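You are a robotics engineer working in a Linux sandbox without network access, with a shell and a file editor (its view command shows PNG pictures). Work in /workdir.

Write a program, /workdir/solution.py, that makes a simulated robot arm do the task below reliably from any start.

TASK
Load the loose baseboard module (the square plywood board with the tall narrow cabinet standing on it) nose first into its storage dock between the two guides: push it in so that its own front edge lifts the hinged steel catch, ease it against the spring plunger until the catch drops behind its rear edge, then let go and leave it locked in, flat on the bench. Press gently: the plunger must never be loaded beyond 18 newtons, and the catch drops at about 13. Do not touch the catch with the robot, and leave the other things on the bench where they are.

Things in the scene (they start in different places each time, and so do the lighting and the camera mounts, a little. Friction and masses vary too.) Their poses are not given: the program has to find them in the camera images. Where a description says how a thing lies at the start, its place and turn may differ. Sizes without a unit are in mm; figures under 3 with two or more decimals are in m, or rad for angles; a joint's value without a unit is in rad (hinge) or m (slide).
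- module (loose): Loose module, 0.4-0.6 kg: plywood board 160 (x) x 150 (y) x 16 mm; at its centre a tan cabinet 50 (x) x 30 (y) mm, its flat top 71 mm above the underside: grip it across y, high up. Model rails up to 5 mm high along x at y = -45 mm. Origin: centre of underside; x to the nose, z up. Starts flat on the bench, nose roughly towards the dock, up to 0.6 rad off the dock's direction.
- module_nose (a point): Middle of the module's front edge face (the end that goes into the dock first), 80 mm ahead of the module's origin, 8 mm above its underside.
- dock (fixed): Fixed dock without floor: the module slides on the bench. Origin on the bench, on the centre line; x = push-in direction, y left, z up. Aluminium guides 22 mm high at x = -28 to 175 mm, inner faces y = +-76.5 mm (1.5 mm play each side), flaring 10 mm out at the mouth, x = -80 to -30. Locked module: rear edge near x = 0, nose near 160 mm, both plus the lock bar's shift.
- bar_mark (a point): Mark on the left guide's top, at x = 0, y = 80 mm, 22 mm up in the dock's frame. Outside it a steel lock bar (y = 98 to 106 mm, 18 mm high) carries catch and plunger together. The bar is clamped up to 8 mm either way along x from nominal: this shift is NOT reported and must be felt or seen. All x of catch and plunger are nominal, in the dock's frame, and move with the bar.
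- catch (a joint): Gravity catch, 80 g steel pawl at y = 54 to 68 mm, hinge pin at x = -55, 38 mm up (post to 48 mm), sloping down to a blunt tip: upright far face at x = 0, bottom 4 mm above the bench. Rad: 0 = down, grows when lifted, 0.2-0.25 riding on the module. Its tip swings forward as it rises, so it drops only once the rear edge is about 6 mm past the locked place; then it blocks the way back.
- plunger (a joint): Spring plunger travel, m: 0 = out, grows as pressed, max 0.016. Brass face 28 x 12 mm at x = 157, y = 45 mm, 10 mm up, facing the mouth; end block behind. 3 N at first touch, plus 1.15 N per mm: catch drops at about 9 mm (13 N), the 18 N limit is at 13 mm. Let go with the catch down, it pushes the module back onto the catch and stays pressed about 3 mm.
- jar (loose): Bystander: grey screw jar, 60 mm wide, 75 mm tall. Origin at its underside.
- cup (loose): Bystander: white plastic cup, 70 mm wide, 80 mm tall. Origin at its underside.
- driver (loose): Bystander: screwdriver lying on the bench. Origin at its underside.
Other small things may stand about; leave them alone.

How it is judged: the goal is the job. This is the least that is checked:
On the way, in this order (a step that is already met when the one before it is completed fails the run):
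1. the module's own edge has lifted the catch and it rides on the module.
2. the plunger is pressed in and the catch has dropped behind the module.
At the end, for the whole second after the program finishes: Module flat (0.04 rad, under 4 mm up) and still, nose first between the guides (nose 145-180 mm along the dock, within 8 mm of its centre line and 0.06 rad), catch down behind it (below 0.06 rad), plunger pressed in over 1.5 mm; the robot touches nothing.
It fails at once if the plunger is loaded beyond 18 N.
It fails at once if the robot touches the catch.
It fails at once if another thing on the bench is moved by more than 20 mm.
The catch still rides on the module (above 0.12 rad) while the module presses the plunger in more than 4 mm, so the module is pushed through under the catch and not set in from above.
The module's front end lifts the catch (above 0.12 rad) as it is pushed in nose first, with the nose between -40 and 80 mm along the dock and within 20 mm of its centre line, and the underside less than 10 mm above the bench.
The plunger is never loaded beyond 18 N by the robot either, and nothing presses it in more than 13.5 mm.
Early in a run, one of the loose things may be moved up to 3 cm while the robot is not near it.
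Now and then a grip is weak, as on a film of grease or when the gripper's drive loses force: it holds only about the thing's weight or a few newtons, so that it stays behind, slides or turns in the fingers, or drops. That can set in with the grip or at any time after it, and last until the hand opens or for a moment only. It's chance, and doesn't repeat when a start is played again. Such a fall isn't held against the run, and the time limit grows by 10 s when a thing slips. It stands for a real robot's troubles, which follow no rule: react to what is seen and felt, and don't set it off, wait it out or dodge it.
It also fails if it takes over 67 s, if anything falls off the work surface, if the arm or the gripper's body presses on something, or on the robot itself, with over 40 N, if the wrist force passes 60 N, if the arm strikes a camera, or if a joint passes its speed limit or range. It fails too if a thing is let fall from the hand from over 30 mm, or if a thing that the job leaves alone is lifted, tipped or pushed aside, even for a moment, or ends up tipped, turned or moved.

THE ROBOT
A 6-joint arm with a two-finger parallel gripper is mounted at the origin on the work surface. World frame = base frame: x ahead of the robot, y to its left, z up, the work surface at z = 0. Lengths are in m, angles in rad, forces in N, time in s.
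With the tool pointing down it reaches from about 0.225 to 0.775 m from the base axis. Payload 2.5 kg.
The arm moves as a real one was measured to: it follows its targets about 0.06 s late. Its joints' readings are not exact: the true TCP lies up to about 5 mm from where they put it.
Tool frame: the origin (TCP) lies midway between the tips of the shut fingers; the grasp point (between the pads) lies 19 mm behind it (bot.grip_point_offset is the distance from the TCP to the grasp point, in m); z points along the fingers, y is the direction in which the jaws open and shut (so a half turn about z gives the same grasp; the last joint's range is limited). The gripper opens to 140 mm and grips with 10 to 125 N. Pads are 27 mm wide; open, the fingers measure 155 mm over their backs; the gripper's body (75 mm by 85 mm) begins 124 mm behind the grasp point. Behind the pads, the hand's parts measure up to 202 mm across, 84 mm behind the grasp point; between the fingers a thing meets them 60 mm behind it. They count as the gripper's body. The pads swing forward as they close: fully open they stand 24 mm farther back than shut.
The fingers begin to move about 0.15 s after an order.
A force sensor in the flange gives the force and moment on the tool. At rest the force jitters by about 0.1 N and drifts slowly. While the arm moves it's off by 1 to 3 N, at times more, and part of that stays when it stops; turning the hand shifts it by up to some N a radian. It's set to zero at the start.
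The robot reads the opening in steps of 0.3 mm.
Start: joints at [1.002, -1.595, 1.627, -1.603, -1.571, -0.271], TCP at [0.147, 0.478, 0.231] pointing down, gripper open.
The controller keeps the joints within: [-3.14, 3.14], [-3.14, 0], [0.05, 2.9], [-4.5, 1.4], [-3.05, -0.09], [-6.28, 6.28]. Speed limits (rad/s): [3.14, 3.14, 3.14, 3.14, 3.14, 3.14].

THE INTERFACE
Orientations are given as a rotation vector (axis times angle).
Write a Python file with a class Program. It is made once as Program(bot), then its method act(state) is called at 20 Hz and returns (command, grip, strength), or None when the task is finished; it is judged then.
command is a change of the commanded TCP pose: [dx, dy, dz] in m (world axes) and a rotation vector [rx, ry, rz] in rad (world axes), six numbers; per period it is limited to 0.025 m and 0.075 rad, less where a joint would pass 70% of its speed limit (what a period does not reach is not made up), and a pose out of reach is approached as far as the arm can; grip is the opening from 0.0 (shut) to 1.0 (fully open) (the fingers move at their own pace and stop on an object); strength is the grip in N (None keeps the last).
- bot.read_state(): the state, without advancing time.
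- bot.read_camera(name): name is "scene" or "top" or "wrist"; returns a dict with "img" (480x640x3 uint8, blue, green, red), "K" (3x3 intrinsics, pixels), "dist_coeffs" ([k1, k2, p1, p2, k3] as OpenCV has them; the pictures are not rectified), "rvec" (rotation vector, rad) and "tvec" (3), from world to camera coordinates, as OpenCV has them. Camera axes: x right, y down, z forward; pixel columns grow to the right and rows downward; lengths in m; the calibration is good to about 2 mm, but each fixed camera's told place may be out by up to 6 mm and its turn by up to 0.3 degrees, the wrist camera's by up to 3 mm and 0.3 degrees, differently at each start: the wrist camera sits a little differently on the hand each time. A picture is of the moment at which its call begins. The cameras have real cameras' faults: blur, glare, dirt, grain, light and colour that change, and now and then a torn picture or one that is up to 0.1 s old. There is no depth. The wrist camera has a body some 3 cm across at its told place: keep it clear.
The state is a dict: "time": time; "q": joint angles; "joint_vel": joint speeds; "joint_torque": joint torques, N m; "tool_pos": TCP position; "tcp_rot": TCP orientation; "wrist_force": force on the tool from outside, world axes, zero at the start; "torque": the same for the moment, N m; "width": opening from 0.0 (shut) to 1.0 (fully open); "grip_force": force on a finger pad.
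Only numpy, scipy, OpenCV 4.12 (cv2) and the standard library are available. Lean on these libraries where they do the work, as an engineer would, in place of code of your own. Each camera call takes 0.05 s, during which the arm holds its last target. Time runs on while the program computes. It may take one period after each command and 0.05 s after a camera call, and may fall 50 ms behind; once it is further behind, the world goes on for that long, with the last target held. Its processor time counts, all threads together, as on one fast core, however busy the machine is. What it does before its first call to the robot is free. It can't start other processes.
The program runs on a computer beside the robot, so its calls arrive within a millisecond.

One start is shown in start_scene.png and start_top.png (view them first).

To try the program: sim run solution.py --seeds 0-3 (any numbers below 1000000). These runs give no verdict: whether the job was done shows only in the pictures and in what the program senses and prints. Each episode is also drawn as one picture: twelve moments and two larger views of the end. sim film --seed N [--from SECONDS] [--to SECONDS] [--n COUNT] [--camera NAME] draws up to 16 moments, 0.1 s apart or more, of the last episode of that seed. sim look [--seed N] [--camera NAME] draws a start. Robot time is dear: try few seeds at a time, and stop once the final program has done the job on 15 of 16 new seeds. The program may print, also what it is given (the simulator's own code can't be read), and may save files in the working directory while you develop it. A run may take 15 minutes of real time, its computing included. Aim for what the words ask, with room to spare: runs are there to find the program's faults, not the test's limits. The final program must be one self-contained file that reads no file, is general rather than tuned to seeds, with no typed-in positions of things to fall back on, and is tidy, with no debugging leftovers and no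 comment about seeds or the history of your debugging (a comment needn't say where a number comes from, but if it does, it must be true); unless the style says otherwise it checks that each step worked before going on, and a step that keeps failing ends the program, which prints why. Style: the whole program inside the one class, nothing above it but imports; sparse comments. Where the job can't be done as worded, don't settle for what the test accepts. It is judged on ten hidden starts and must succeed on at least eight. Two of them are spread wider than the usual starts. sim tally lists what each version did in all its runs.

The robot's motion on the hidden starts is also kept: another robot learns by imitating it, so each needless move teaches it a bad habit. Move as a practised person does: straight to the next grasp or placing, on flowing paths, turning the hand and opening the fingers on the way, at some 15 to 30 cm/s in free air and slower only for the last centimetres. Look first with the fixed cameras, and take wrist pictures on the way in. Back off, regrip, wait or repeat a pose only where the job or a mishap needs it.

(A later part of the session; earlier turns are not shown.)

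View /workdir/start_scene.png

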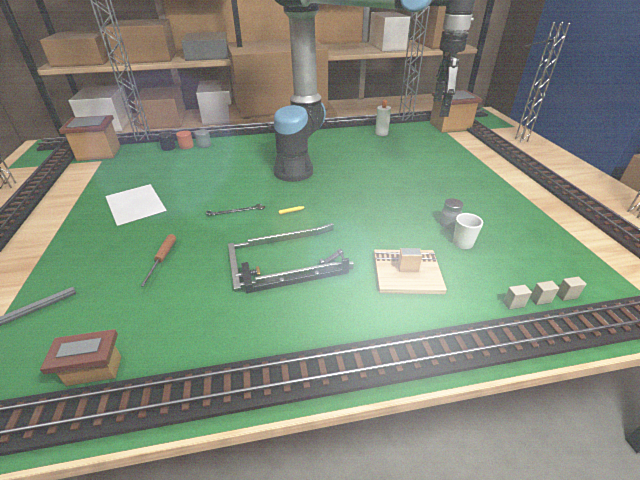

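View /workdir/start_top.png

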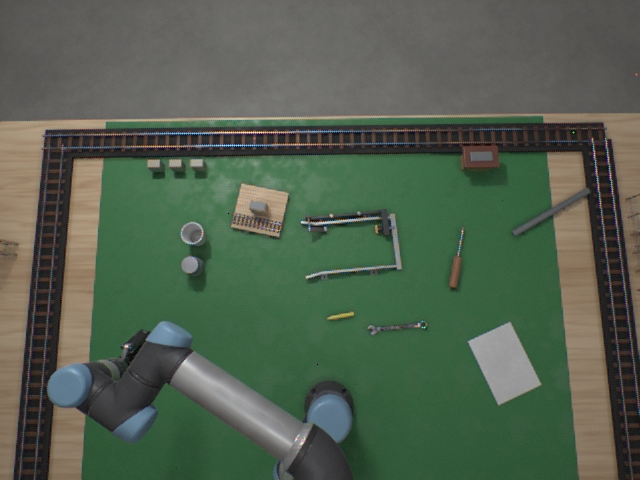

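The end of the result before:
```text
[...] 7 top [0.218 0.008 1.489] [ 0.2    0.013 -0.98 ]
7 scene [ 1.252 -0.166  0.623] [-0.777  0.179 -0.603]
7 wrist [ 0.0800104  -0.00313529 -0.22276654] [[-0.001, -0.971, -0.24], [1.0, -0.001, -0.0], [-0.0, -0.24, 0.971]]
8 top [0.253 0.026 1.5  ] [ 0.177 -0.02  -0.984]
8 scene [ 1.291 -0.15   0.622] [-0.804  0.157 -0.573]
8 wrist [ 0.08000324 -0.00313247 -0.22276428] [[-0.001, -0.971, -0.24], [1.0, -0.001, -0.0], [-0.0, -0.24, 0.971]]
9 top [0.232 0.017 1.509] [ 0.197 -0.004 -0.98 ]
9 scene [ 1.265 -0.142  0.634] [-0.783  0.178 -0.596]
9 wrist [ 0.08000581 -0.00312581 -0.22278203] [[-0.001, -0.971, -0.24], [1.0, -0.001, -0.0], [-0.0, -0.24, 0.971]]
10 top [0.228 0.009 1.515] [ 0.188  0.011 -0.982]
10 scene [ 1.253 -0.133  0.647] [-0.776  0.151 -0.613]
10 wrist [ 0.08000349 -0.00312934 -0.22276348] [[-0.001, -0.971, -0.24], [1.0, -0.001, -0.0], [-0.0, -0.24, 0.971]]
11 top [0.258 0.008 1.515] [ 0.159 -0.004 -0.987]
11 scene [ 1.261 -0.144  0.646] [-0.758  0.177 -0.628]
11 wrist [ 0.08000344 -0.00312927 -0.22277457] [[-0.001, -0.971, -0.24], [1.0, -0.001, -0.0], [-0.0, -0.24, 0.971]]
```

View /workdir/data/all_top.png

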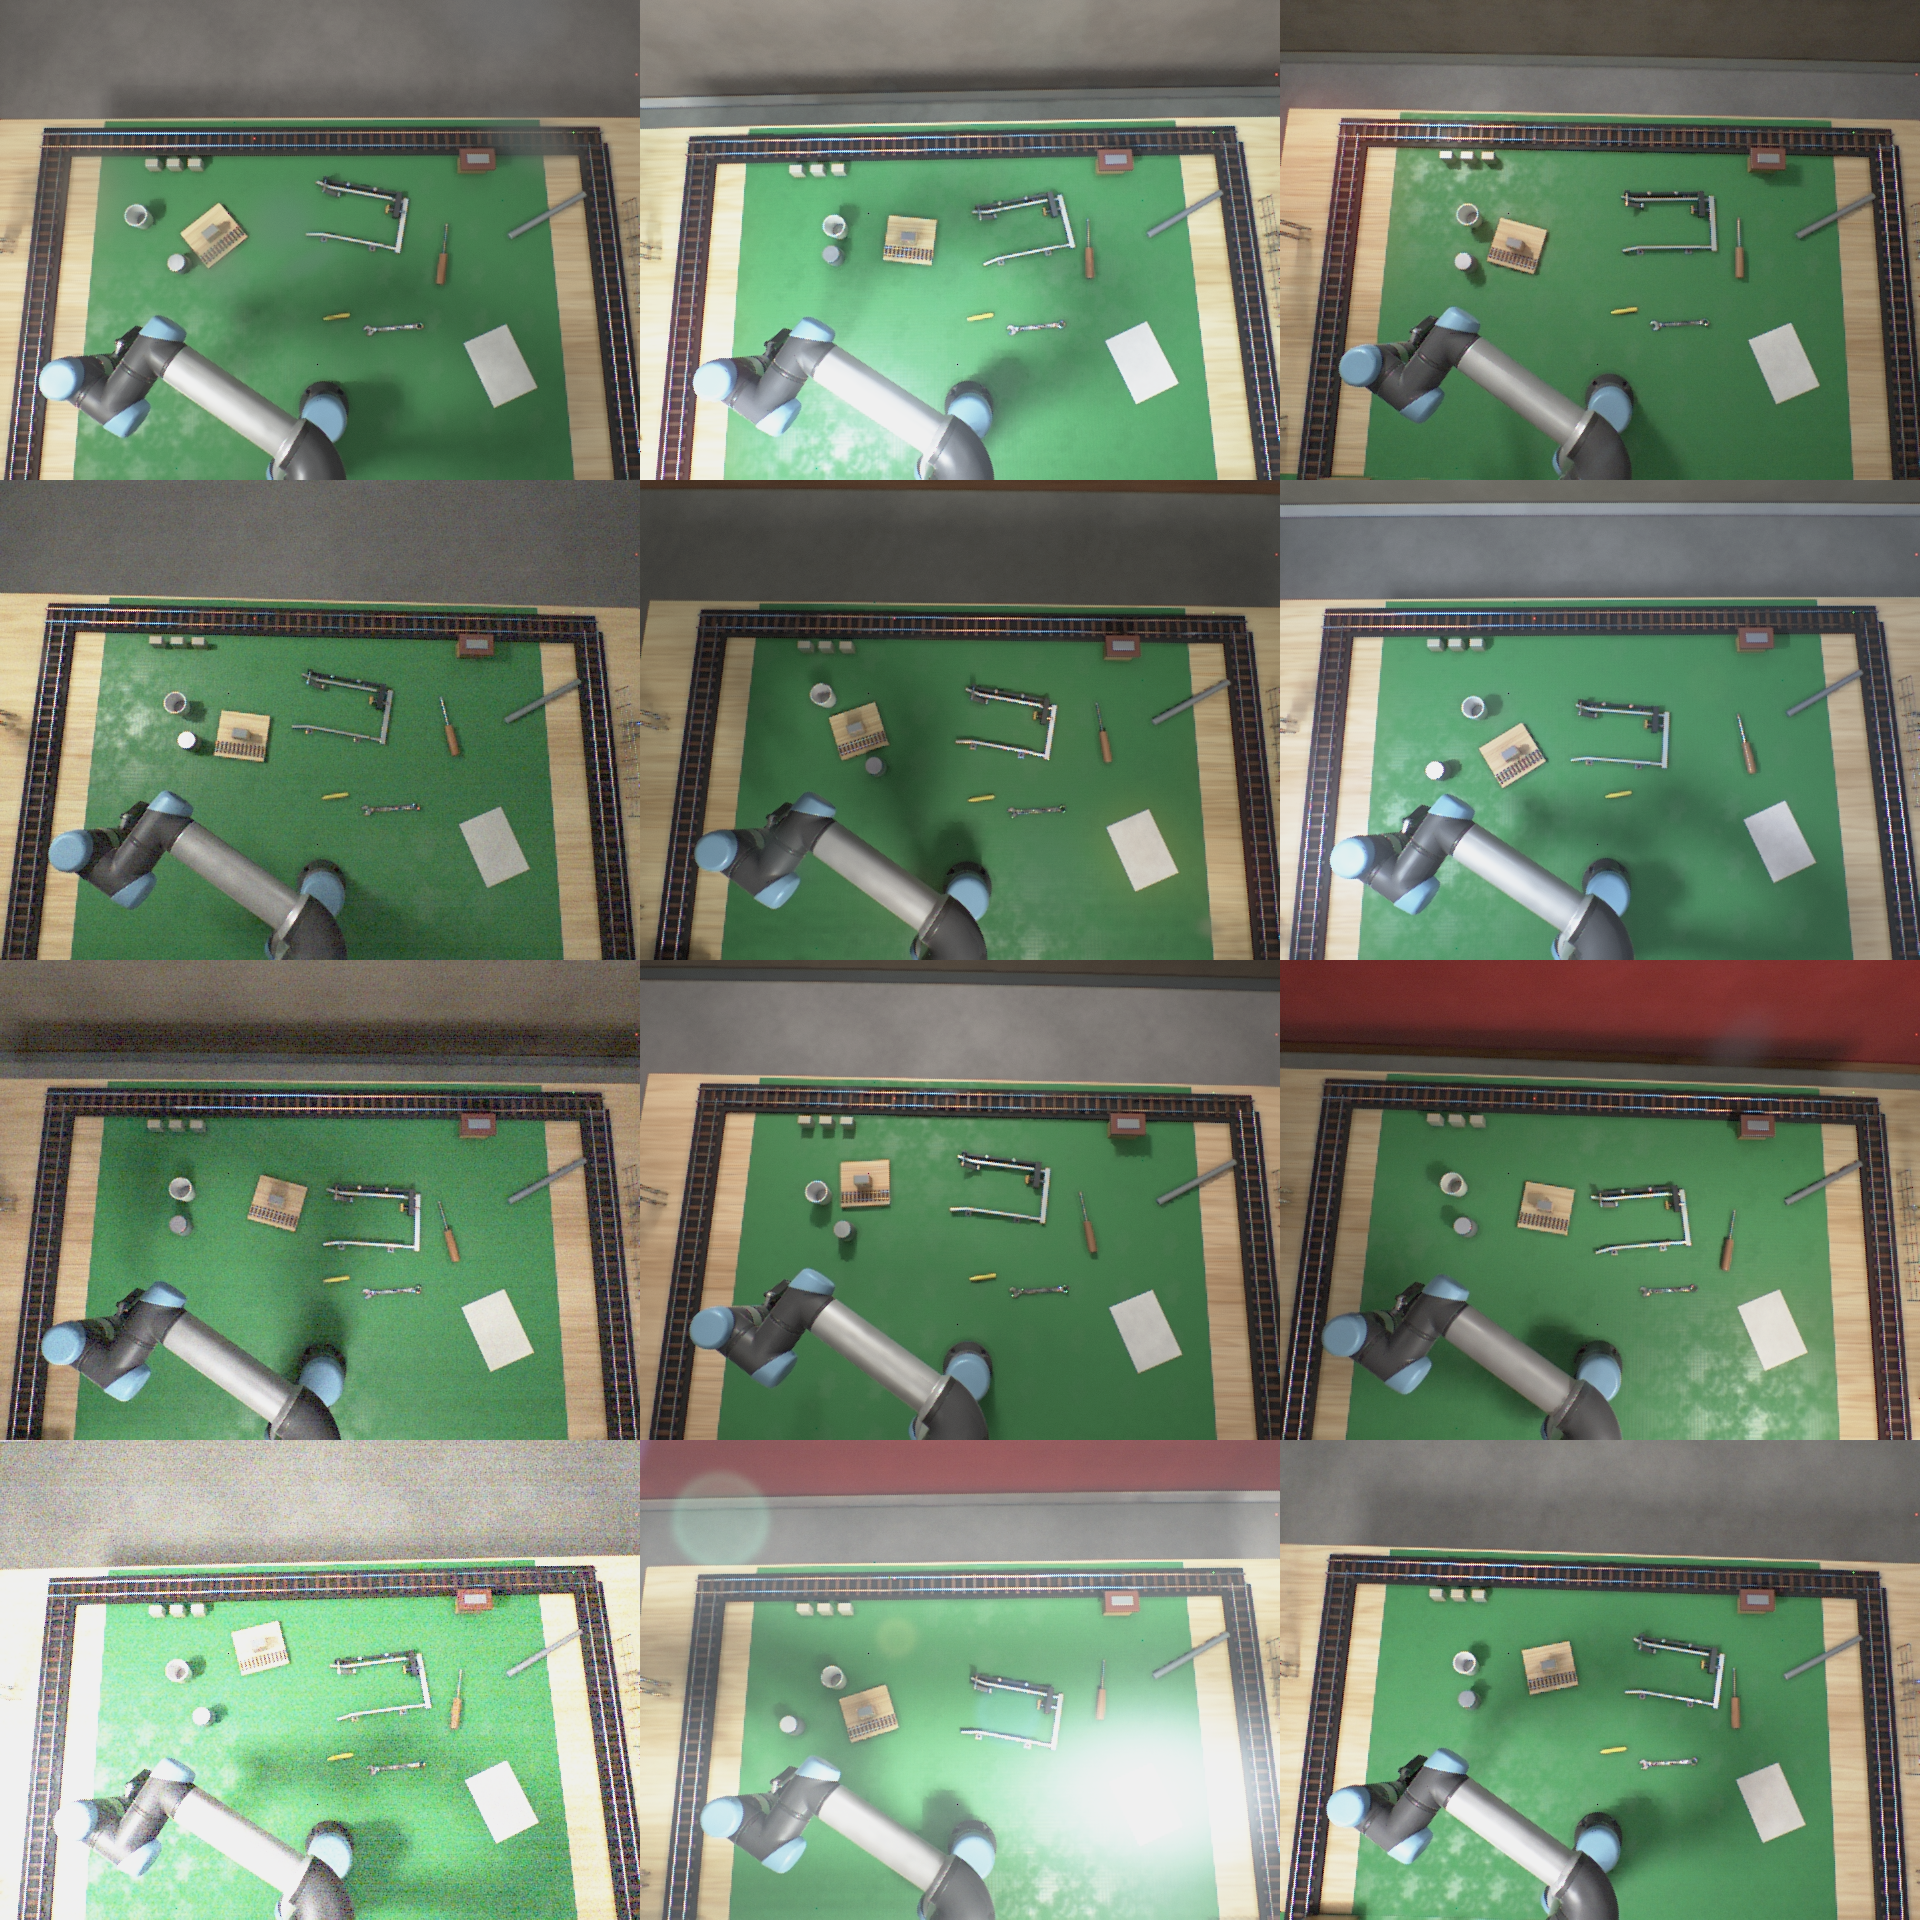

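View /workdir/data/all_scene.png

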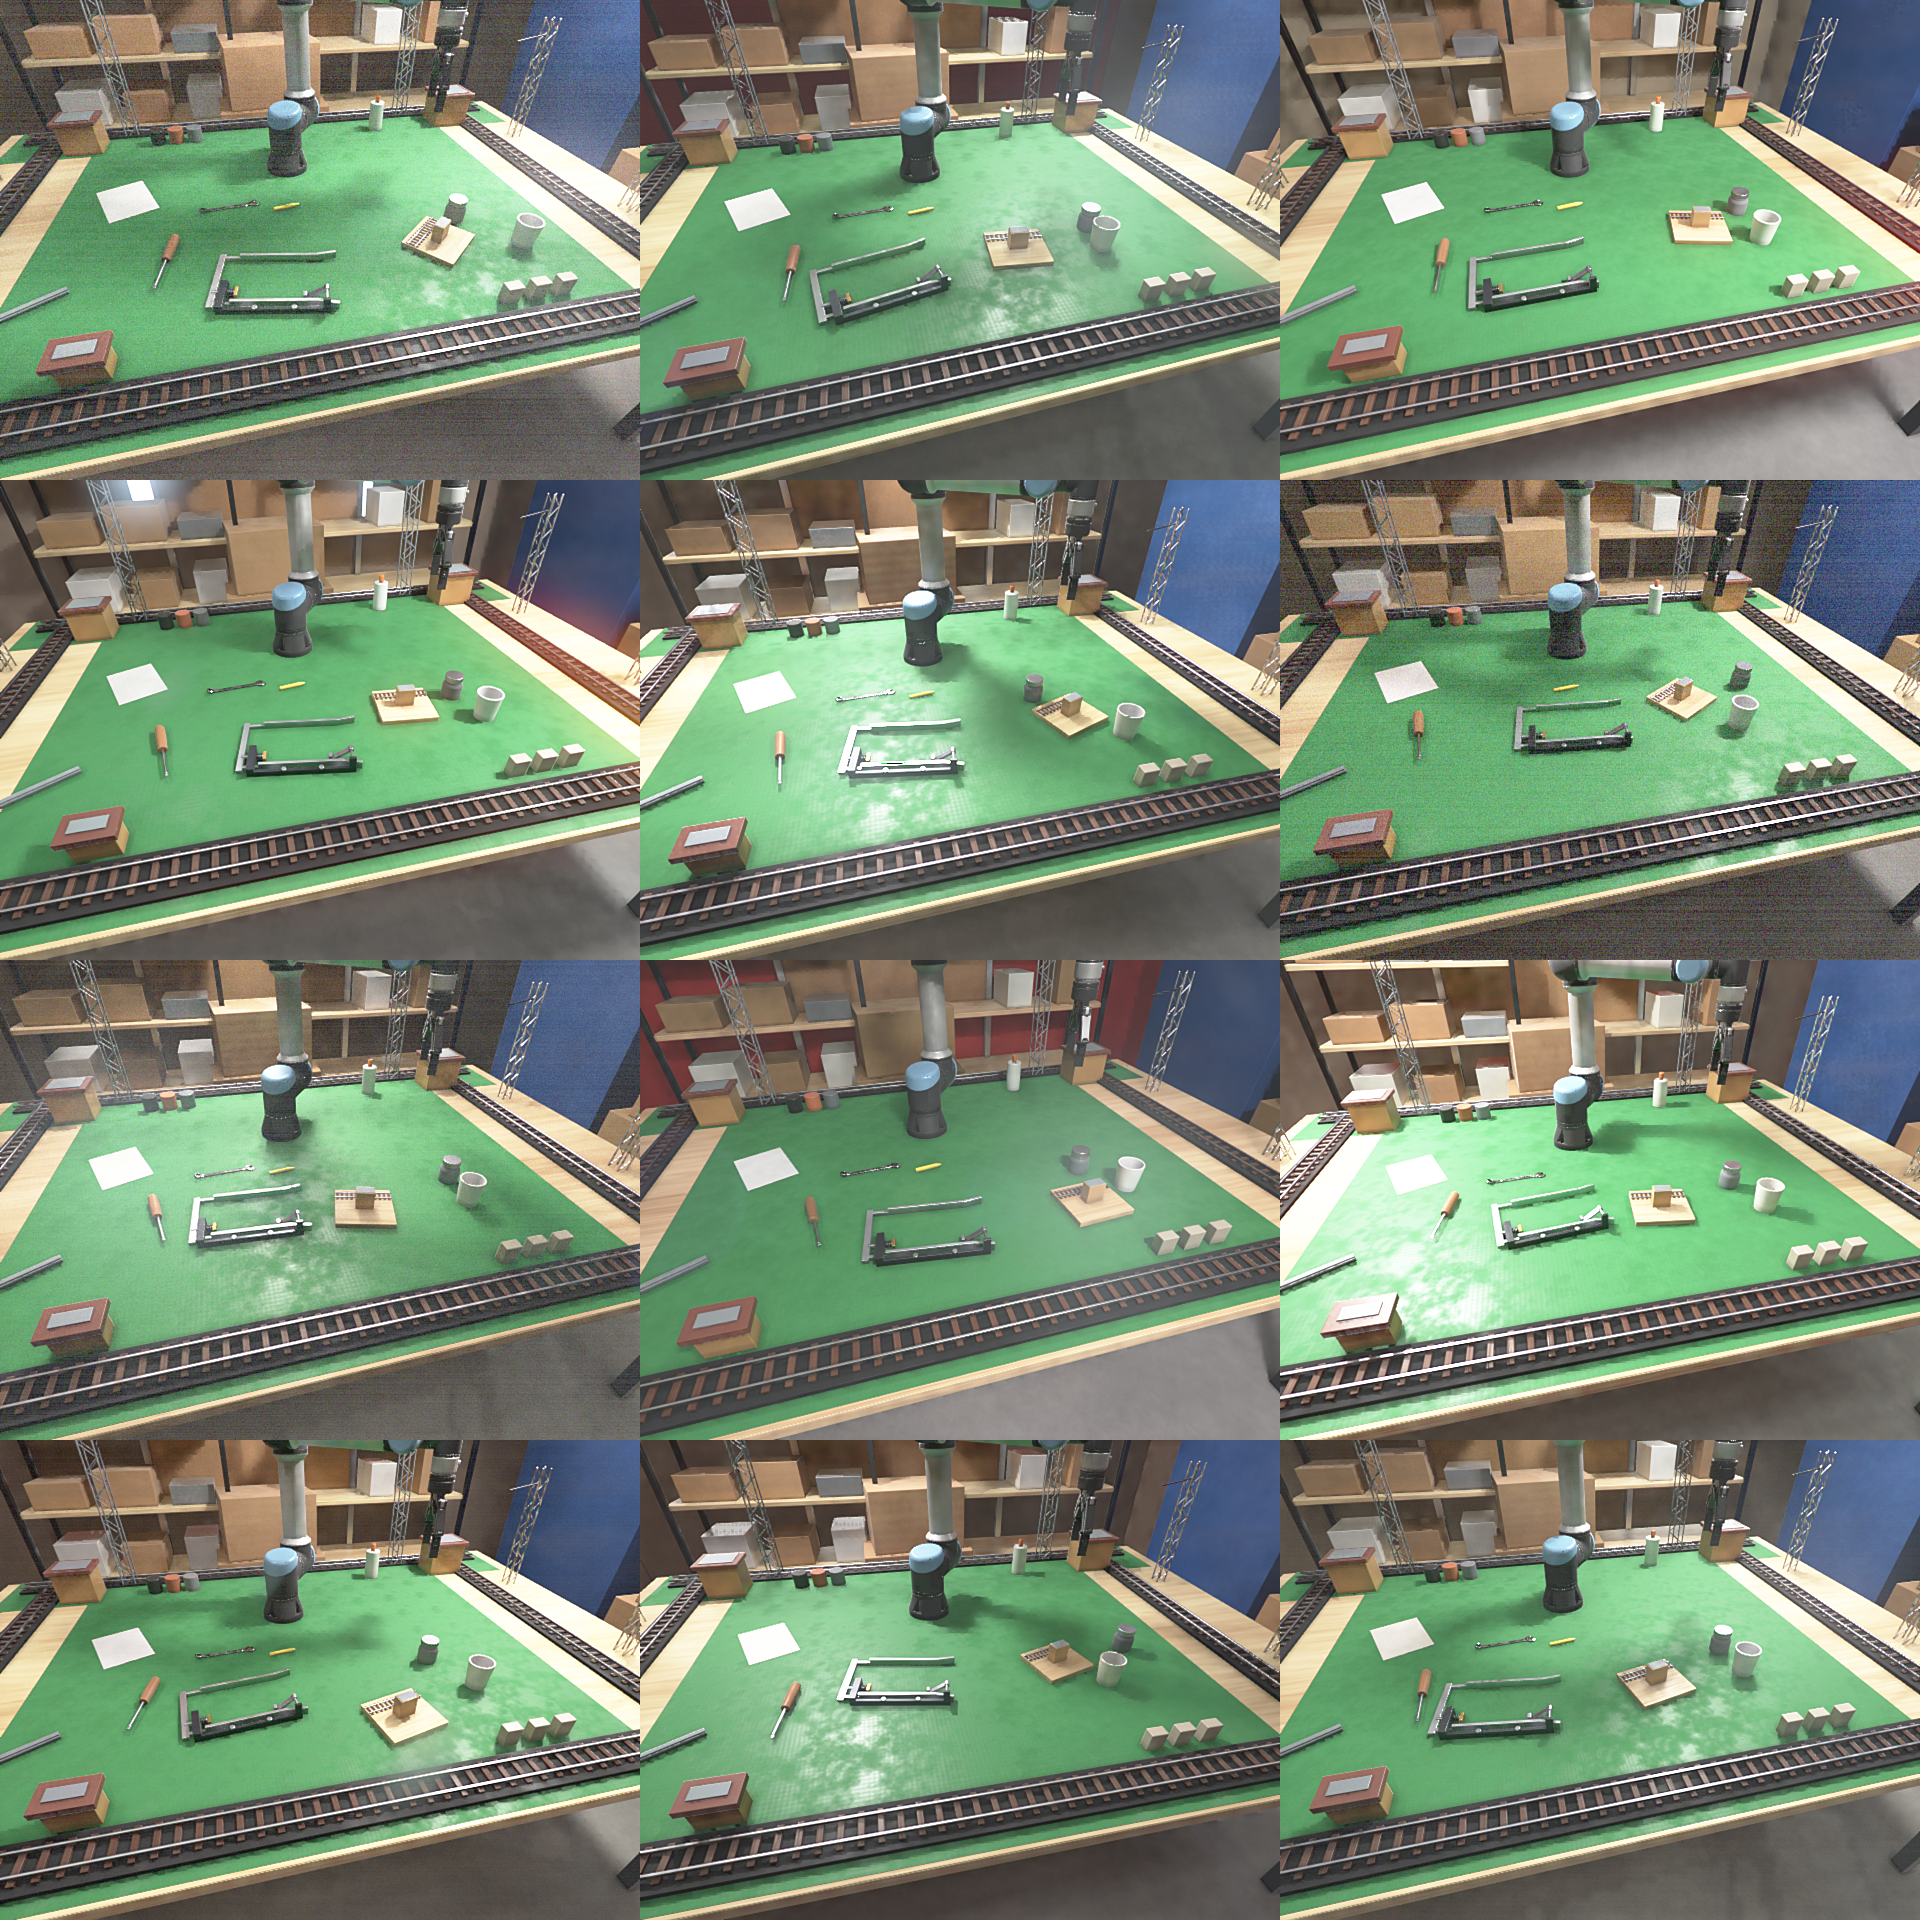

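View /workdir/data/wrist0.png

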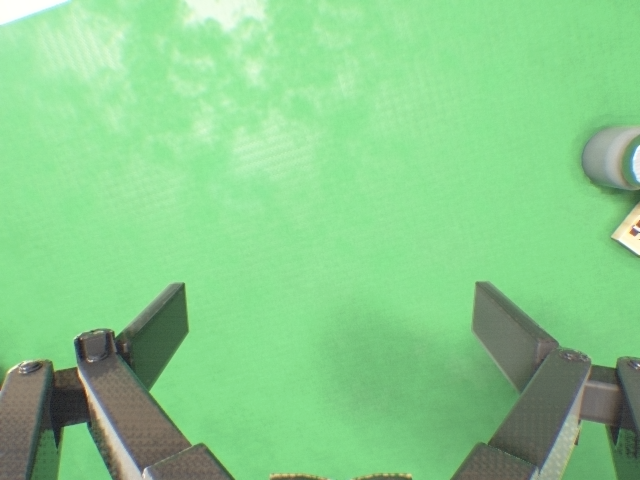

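```bash
cd /workdir; cat > ortho.py <<'E'
import pickle,glob,cv2,numpy as np
fs=sorted(glob.glob('data/p_*.pkl'))
def ortho(c,z,res=0.002,x0=0.2,x1=0.85,y0=-0.45,y1=0.6):
    xs=np.arange(x0,x1,res); ys=np.arange(y0,y1,res)
    X,Y=np.meshgrid(xs[::-1],ys[::-1],indexing='ij')
    P=np.stack([X,Y,np.full_like(X,z)],-1).reshape(-1,3)
    uv=cv2.projectPoints(P,c['rvec'],c['tvec'],c['K'],c['dist_coeffs'])[0].reshape(*X.shape,2).astype(np.float32)
    return cv2.remap(c['img'],uv,None,cv2.INTER_CUBIC)
if __name__=='__main__':
  rows=[]
  for i in (0,4,6,9,10):
    d=pickle.load(open(fs[i],'rb'))
    o=ortho(d['top'],0.016); s=ortho(d['scene'],0.016)
    f=cv2.GaussianBlur(o.astype(np.float32),(0,0),1)
    g=(f[...,1]-np.maximum(f[...,0],f[...,2]))/(f[...,1]+10)
    rows.append(np.hstack([o,cv2.cvtColor(np.clip(g*400+100,0,255).astype(np.uint8),8),s]))
  cv2.imwrite('data/o.png',np.vstack(rows))
E
python3 ortho.py
```

View /workdir/data/o.png

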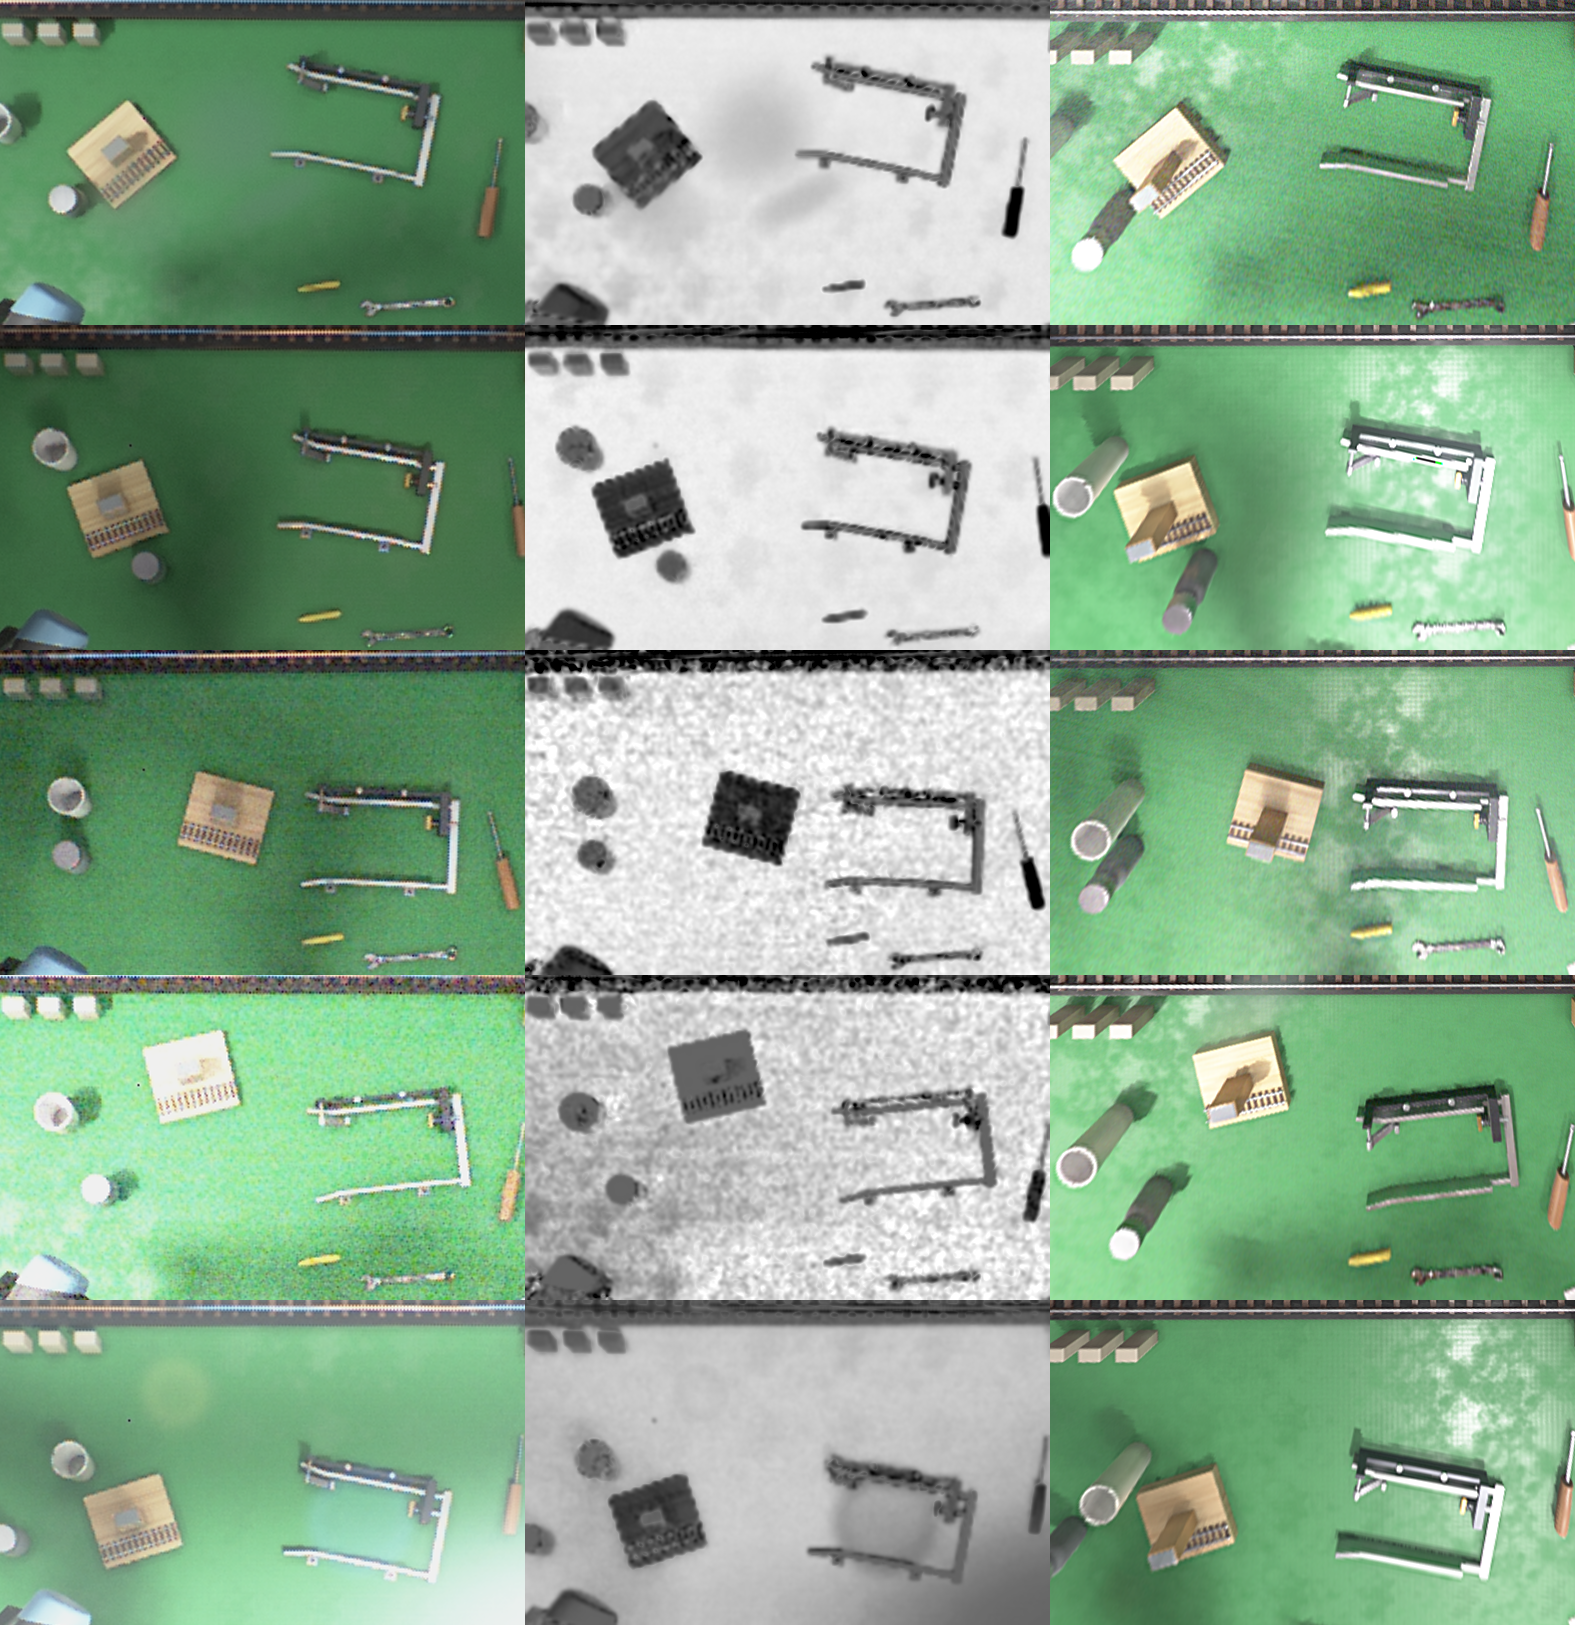

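```bash
cd /workdir; cat > probe2.py <<'E'
import numpy as np, cv2, pickle, time, os
from scipy.spatial.transform import Rotation as R
class Program:
    def __init__(s, bot):
        s.bot=bot; s.g=s.run(); s.log=[]; s.pics=[]; s.grip=1.0
    def act(s, st):
        s.st=st; s.log.append(st)
        return next(s.g,None)
    def go(s,p,yaw,T):
        p0=s.p.copy(); y0=s.yaw; n=int(T*20)
        for i in range(1,n+1):
            u=i/n; u=u*u*(3-2*u)
            q=p0+(np.array(p)-p0)*u; y=y0+(yaw-y0)*u
            c=np.r_[q-s.p,0,0,y-s.yaw]; s.p=q; s.yaw=y
            yield c,s.grip,100
        for i in range(5): yield np.zeros(6),s.grip,100
        s.pics.append((s.bot.read_state(),s.bot.read_camera('wrist')))
    def run(s):
        s.p=s.st['tool_pos'].copy(); M=R.from_rotvec(s.st['tcp_rot']).as_matrix(); s.yaw=np.arctan2(M[1,0],M[0,0])
        m=np.array([.538,.354]); my=np.radians(-52)+np.pi
        dy=np.radians(-101); o=np.array([.604,-.066]); ex=np.array([np.cos(dy),np.sin(dy)]); ey=np.array([-ex[1],ex[0]])
        D=lambda x,y,z: np.r_[o+ex*x+ey*y,z]
        yield from s.go([*m,.18],my,2)
        s.grip=0.5
        yield from s.go([*m,.09],my,1)
        s.grip=1
        yield from s.go(D(-.1,0,.15),dy+np.pi,2)
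        yield from s.go(D(0.06,0,.12),dy+np.pi,1)
        yield from s.go(D(0.06,0,.06),dy+np.pi,1)
        yield from s.go(D(0.20,0.02,.06),dy+np.pi,1)
        yield from s.go(D(0.06,-0.12,.07),dy+np.pi,1)
        s.grip=0.22
        yield from s.go(D(0.08,0,.04),dy+np.pi,1.5)
        yield from s.go(D(-0.17,0,.04),dy+np.pi,1.5)
        pickle.dump((s.log,s.pics),open('data/close.pkl','wb'))
E
sim run probe2.py --seeds 0-0; python3 -c "
import pickle,cv2,numpy as np
l,p=pickle.load(open('data/close.pkl','rb'))
ims=[c['img'] for s,c in p]
cv2.imwrite('data/o.png',np.vstack([np.hstack(ims[k:k+3]) for k in range(0,9,3)]))
for s in l[::4]: print(round(s['time'],2),s['tool_pos'].round(4),s['wrist_force'].round(2),s['torque'].round(3),round(s['width'],3))
"
```

View /workdir/data/o.png

```text
seed 0: ran (16.0 s)
  peaks (forces smoothed over 0.04 s; joint_speed as a share of its limit): {'wrist_N': 1.41, 'joint_speed': 0.38}
seed 0 drawn, picture: /workdir/pics/film_13_0.png
1 run
0.0 [0.1467 0.478  0.2312] [0. 0. 0.] [-0.    -0.001  0.   ] 1.0
0.2 [0.1527 0.4761 0.2305] [-2.83  1.36 -0.64] [ 0.023  0.138 -0.012] 1.0
0.4 [0.1775 0.4683 0.2272] [-2.52  0.23  0.99] [0.017 0.094 0.002] 1.0
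0.6 [0.2178 0.4556 0.2219] [-3.14 -0.2   0.02] [0.004 0.108 0.018] 1.0
0.8 [0.2689 0.4394 0.2153] [-3.6   0.77 -1.2 ] [-0.006  0.105  0.007] 1.0
1.0 [0.3259 0.4213 0.2078] [-3.58  0.49 -1.46] [-0.003  0.139  0.009] 1.0
1.2 [0.3842 0.4028 0.2002] [-2.6   1.32 -1.08] [-0.015  0.128  0.001] 1.0
1.4 [0.4392 0.3854 0.1929] [-4.95  1.92 -1.  ] [-0.017  0.152 -0.016] 1.0
1.6 [0.4861 0.3704 0.1867] [-5.17  0.59 -0.39] [-0.041  0.11  -0.002] 1.0
1.8 [0.5202 0.3596 0.1822] [-6.21 -1.58 -0.74] [-0.108  0.129 -0.002] 1.0
2.0 [0.5369 0.3542 0.18  ] [-5.68 -1.68 -0.78] [-0.075  0.095 -0.018] 1.0
2.2 [0.538 0.354 0.18 ] [-6.99 -1.08 -1.2 ] [-0.047  0.228 -0.007] 1.0
2.45 [0.5381 0.354  0.1777] [-6.75 -0.71  0.07] [-0.044  0.227 -0.005] 1.0
2.65 [0.5381 0.3541 0.1613] [-5.72 -1.74 -0.12] [-0.063  0.217 -0.026] 0.662
2.85 [0.538  0.354  0.1359] [-6.2  -3.    0.41] [-0.082  0.22   0.001] 0.499
3.05 [0.538  0.354  0.1102] [-5.43 -2.45  0.05] [-0.061  0.176 -0.005] 0.499
3.25 [0.5379 0.3539 0.0929] [-6.11 -2.04  0.18] [-0.077  0.22   0.002] 0.499
3.45 [0.538  0.354  0.0899] [-7.06 -1.73  0.02] [-0.057  0.239 -0.009] 0.499
3.7 [0.5381 0.3533 0.0901] [-7.21 -0.83 -0.17] [ 0.027  0.266 -0.012] 0.499
3.9 [0.5414 0.3407 0.0924] [-6.25 -1.33 -1.35] [ 0.022  0.239 -0.007] 0.75
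4.1 [0.5487 0.3134 0.0976] [-5.66 -1.7  -0.44] [ 0.011  0.228 -0.013] 1.0
4.3 [0.5588 0.2754 0.1047] [-4.64 -0.83 -0.44] [ 0.005  0.166 -0.003] 1.0
4.5 [0.5707 0.2305 0.1131] [-4.66 -0.31 -1.33] [-0.027  0.172  0.005] 1.0
4.7 [0.5834 0.1825 0.122 ] [-4.45 -1.3   0.62] [0.001 0.144 0.008] 1.0
4.9 [0.5958 0.1354 0.1308] [-2.26 -0.94  0.23] [-0.029  0.106  0.014] 1.0
5.1 [0.607  0.093  0.1387] [-4.18  0.5  -1.71] [-0.032  0.093  0.008] 1.0
5.3 [0.616  0.0592 0.145 ] [-0.13 -0.01 -1.41] [-0.036  0.019 -0.016] 1.0
5.5 [0.6216 0.0378 0.1489] [-1.79 -0.71 -0.69] [-0.082  0.019 -0.001] 1.0
5.7 [0.6231 0.032  0.15  ] [-1.5   0.42 -0.56] [-0.02   0.044  0.008] 1.0
5.95 [0.6231 0.032  0.15  ] [-0.49  0.93 -0.36] [ 0.074  0.014 -0.01 ] 1.0
6.15 [0.6201 0.0167 0.1471] [-0.83  2.1   0.87] [ 0.158  0.01  -0.002] 1.0
6.35 [ 0.6127 -0.0217  0.1397] [-1.54  0.3   1.06] [0.043 0.042 0.005] 1.0
6.55 [ 0.6036 -0.0681  0.1309] [-3.17 -1.03 -0.76] [-0.026  0.071  0.013] 1.0
6.75 [ 0.596  -0.1075  0.1234] [-1.31 -0.53  0.09] [-0.11   0.089  0.001] 1.0
6.95 [ 0.5925 -0.1248  0.12  ] [-1.67 -0.32  0.38] [-0.107  0.091  0.002] 1.0
7.15 [ 0.5925 -0.1249  0.12  ] [-1.71  0.58 -0.13] [ 0.007  0.07  -0.002] 1.0
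7.4 [ 0.5926 -0.1249  0.1166] [-1.04  0.21  0.96] [-0.021  0.045  0.008] 1.0
7.6 [ 0.5926 -0.1249  0.1036] [-0.46  0.62 -0.57] [ 0.004  0.02  -0.006] 1.0
7.8 [ 0.5926 -0.1249  0.0861] [-0.77  0.95  0.05] [-0.01   0.045 -0.   ] 1.0
8.0 [ 0.5925 -0.1249  0.0698] [-1.86  0.28  0.05] [0.007 0.063 0.001] 1.0
8.2 [ 0.5924 -0.1249  0.0606] [-1.36  0.23 -0.27] [-0.022  0.064  0.01 ] 1.0
8.4 [ 0.5925 -0.1249  0.06  ] [-1.67 -0.33  0.52] [-0.016  0.072  0.008] 1.0
8.65 [ 0.5924 -0.1286  0.06  ] [-1.28 -0.07 -0.56] [ 0.156  0.051 -0.002] 1.0
8.85 [ 0.5911 -0.1543  0.06  ] [-2.11  1.71 -1.22] [ 0.079  0.048 -0.007] 1.0
9.05 [ 0.5891 -0.1941  0.06  ] [-2.65 -0.59 -0.15] [-0.001  0.064 -0.003] 1.0
9.25 [ 0.5871 -0.2344  0.06  ] [-0.84 -0.21  0.17] [-0.073  0.052 -0.003] 1.0
9.45 [ 0.5856 -0.2616  0.06  ] [-1.14 -0.42  0.31] [-0.14   0.072  0.012] 1.0
9.65 [ 0.5854 -0.2663  0.06  ] [-1.31 -0.23 -0.03] [-0.007  0.06   0.016] 1.0
9.9 [ 0.5845 -0.2648  0.06  ] [-1.15 -0.92 -0.18] [-0.191 -0.034  0.008] 1.0
10.1 [ 0.5687 -0.2415  0.0614] [ 0.78 -0.59  0.48] [-0.117 -0.012 -0.001] 1.0
10.3 [ 0.5394 -0.1978  0.0641] [-0.41 -0.87  0.8 ] [-0.043  0.026 -0.004] 1.0
10.5 [ 0.507  -0.1497  0.0672] [-1.04 -0.3   1.3 ] [0.043 0.098 0.015] 1.0
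10.7 [ 0.4823 -0.113   0.0694] [-0.24  0.56  1.72] [0.133 0.147 0.009] 1.0
10.9 [ 0.4748 -0.1019  0.0702] [-1.03  0.75  0.25] [ 0.02   0.065 -0.001] 1.0
11.15 [ 0.4748 -0.102   0.07  ] [-1.38  0.54 -0.69] [ 0.     0.068 -0.   ] 1.0
11.35 [ 0.4801 -0.104   0.0687] [-2.55  0.86 -0.58] [ 0.028  0.11  -0.001] 0.84
11.55 [ 0.4943 -0.1093  0.0649] [-1.58  0.78 -0.66] [0.017 0.087 0.002] 0.483
11.75 [ 0.5142 -0.1167  0.0597] [-1.23 -1.11 -0.01] [-0.005  0.081  0.006] 0.221
11.95 [ 0.5367 -0.1251  0.0537] [ 0.81 -0.45 -0.95] [-0.008  0.034  0.01 ] 0.219
12.15 [ 0.5585 -0.1333  0.048 ] [ 0.45 -0.05 -0.78] [-0.022  0.     0.002] 0.219
12.35 [ 0.5763 -0.1399  0.0432] [-0.78  1.11 -0.11] [ 0.002  0.03  -0.001] 0.219
12.55 [ 0.587  -0.1439  0.0405] [-0.68  0.9   0.31] [-0.022 -0.003 -0.005] 0.219
12.75 [ 0.5887 -0.1445  0.04  ] [-1.34  0.6  -0.09] [ 0.007  0.041 -0.011] 0.219
13.0 [ 0.5889 -0.1437  0.04  ] [-0.71 -0.62 -0.09] [-0.109  0.058 -0.002] 0.219
13.2 [ 0.5921 -0.1271  0.04  ] [-1.48 -0.86  0.38] [-0.124  0.078  0.018] 0.219
13.4 [ 0.5988 -0.0928  0.04  ] [-1.64  0.1  -0.57] [-0.034  0.105  0.01 ] 0.219
13.6 [ 0.6076 -0.0477  0.04  ] [-1.39  0.3  -1.46] [-0.038  0.053  0.015] 0.219
13.8 [0.6171 0.001  0.04  ] [-1.78 -1.76  1.26] [0.001 0.031 0.   ] 0.219
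14.0 [0.6259 0.0465 0.04  ] [-0.72  1.49  1.1 ] [0.048 0.009 0.003] 0.219
14.2 [0.6327 0.0818 0.04  ] [-1.47  1.14 -0.62] [ 0.081  0.044 -0.   ] 0.219
14.4 [0.6362 0.0998 0.04  ] [-0.32 -0.35 -0.26] [0.097 0.015 0.005] 0.219
14.6 [0.6364 0.1009 0.04  ] [-1.01 -0.21 -0.19] [-0.046  0.053  0.012] 0.219
```

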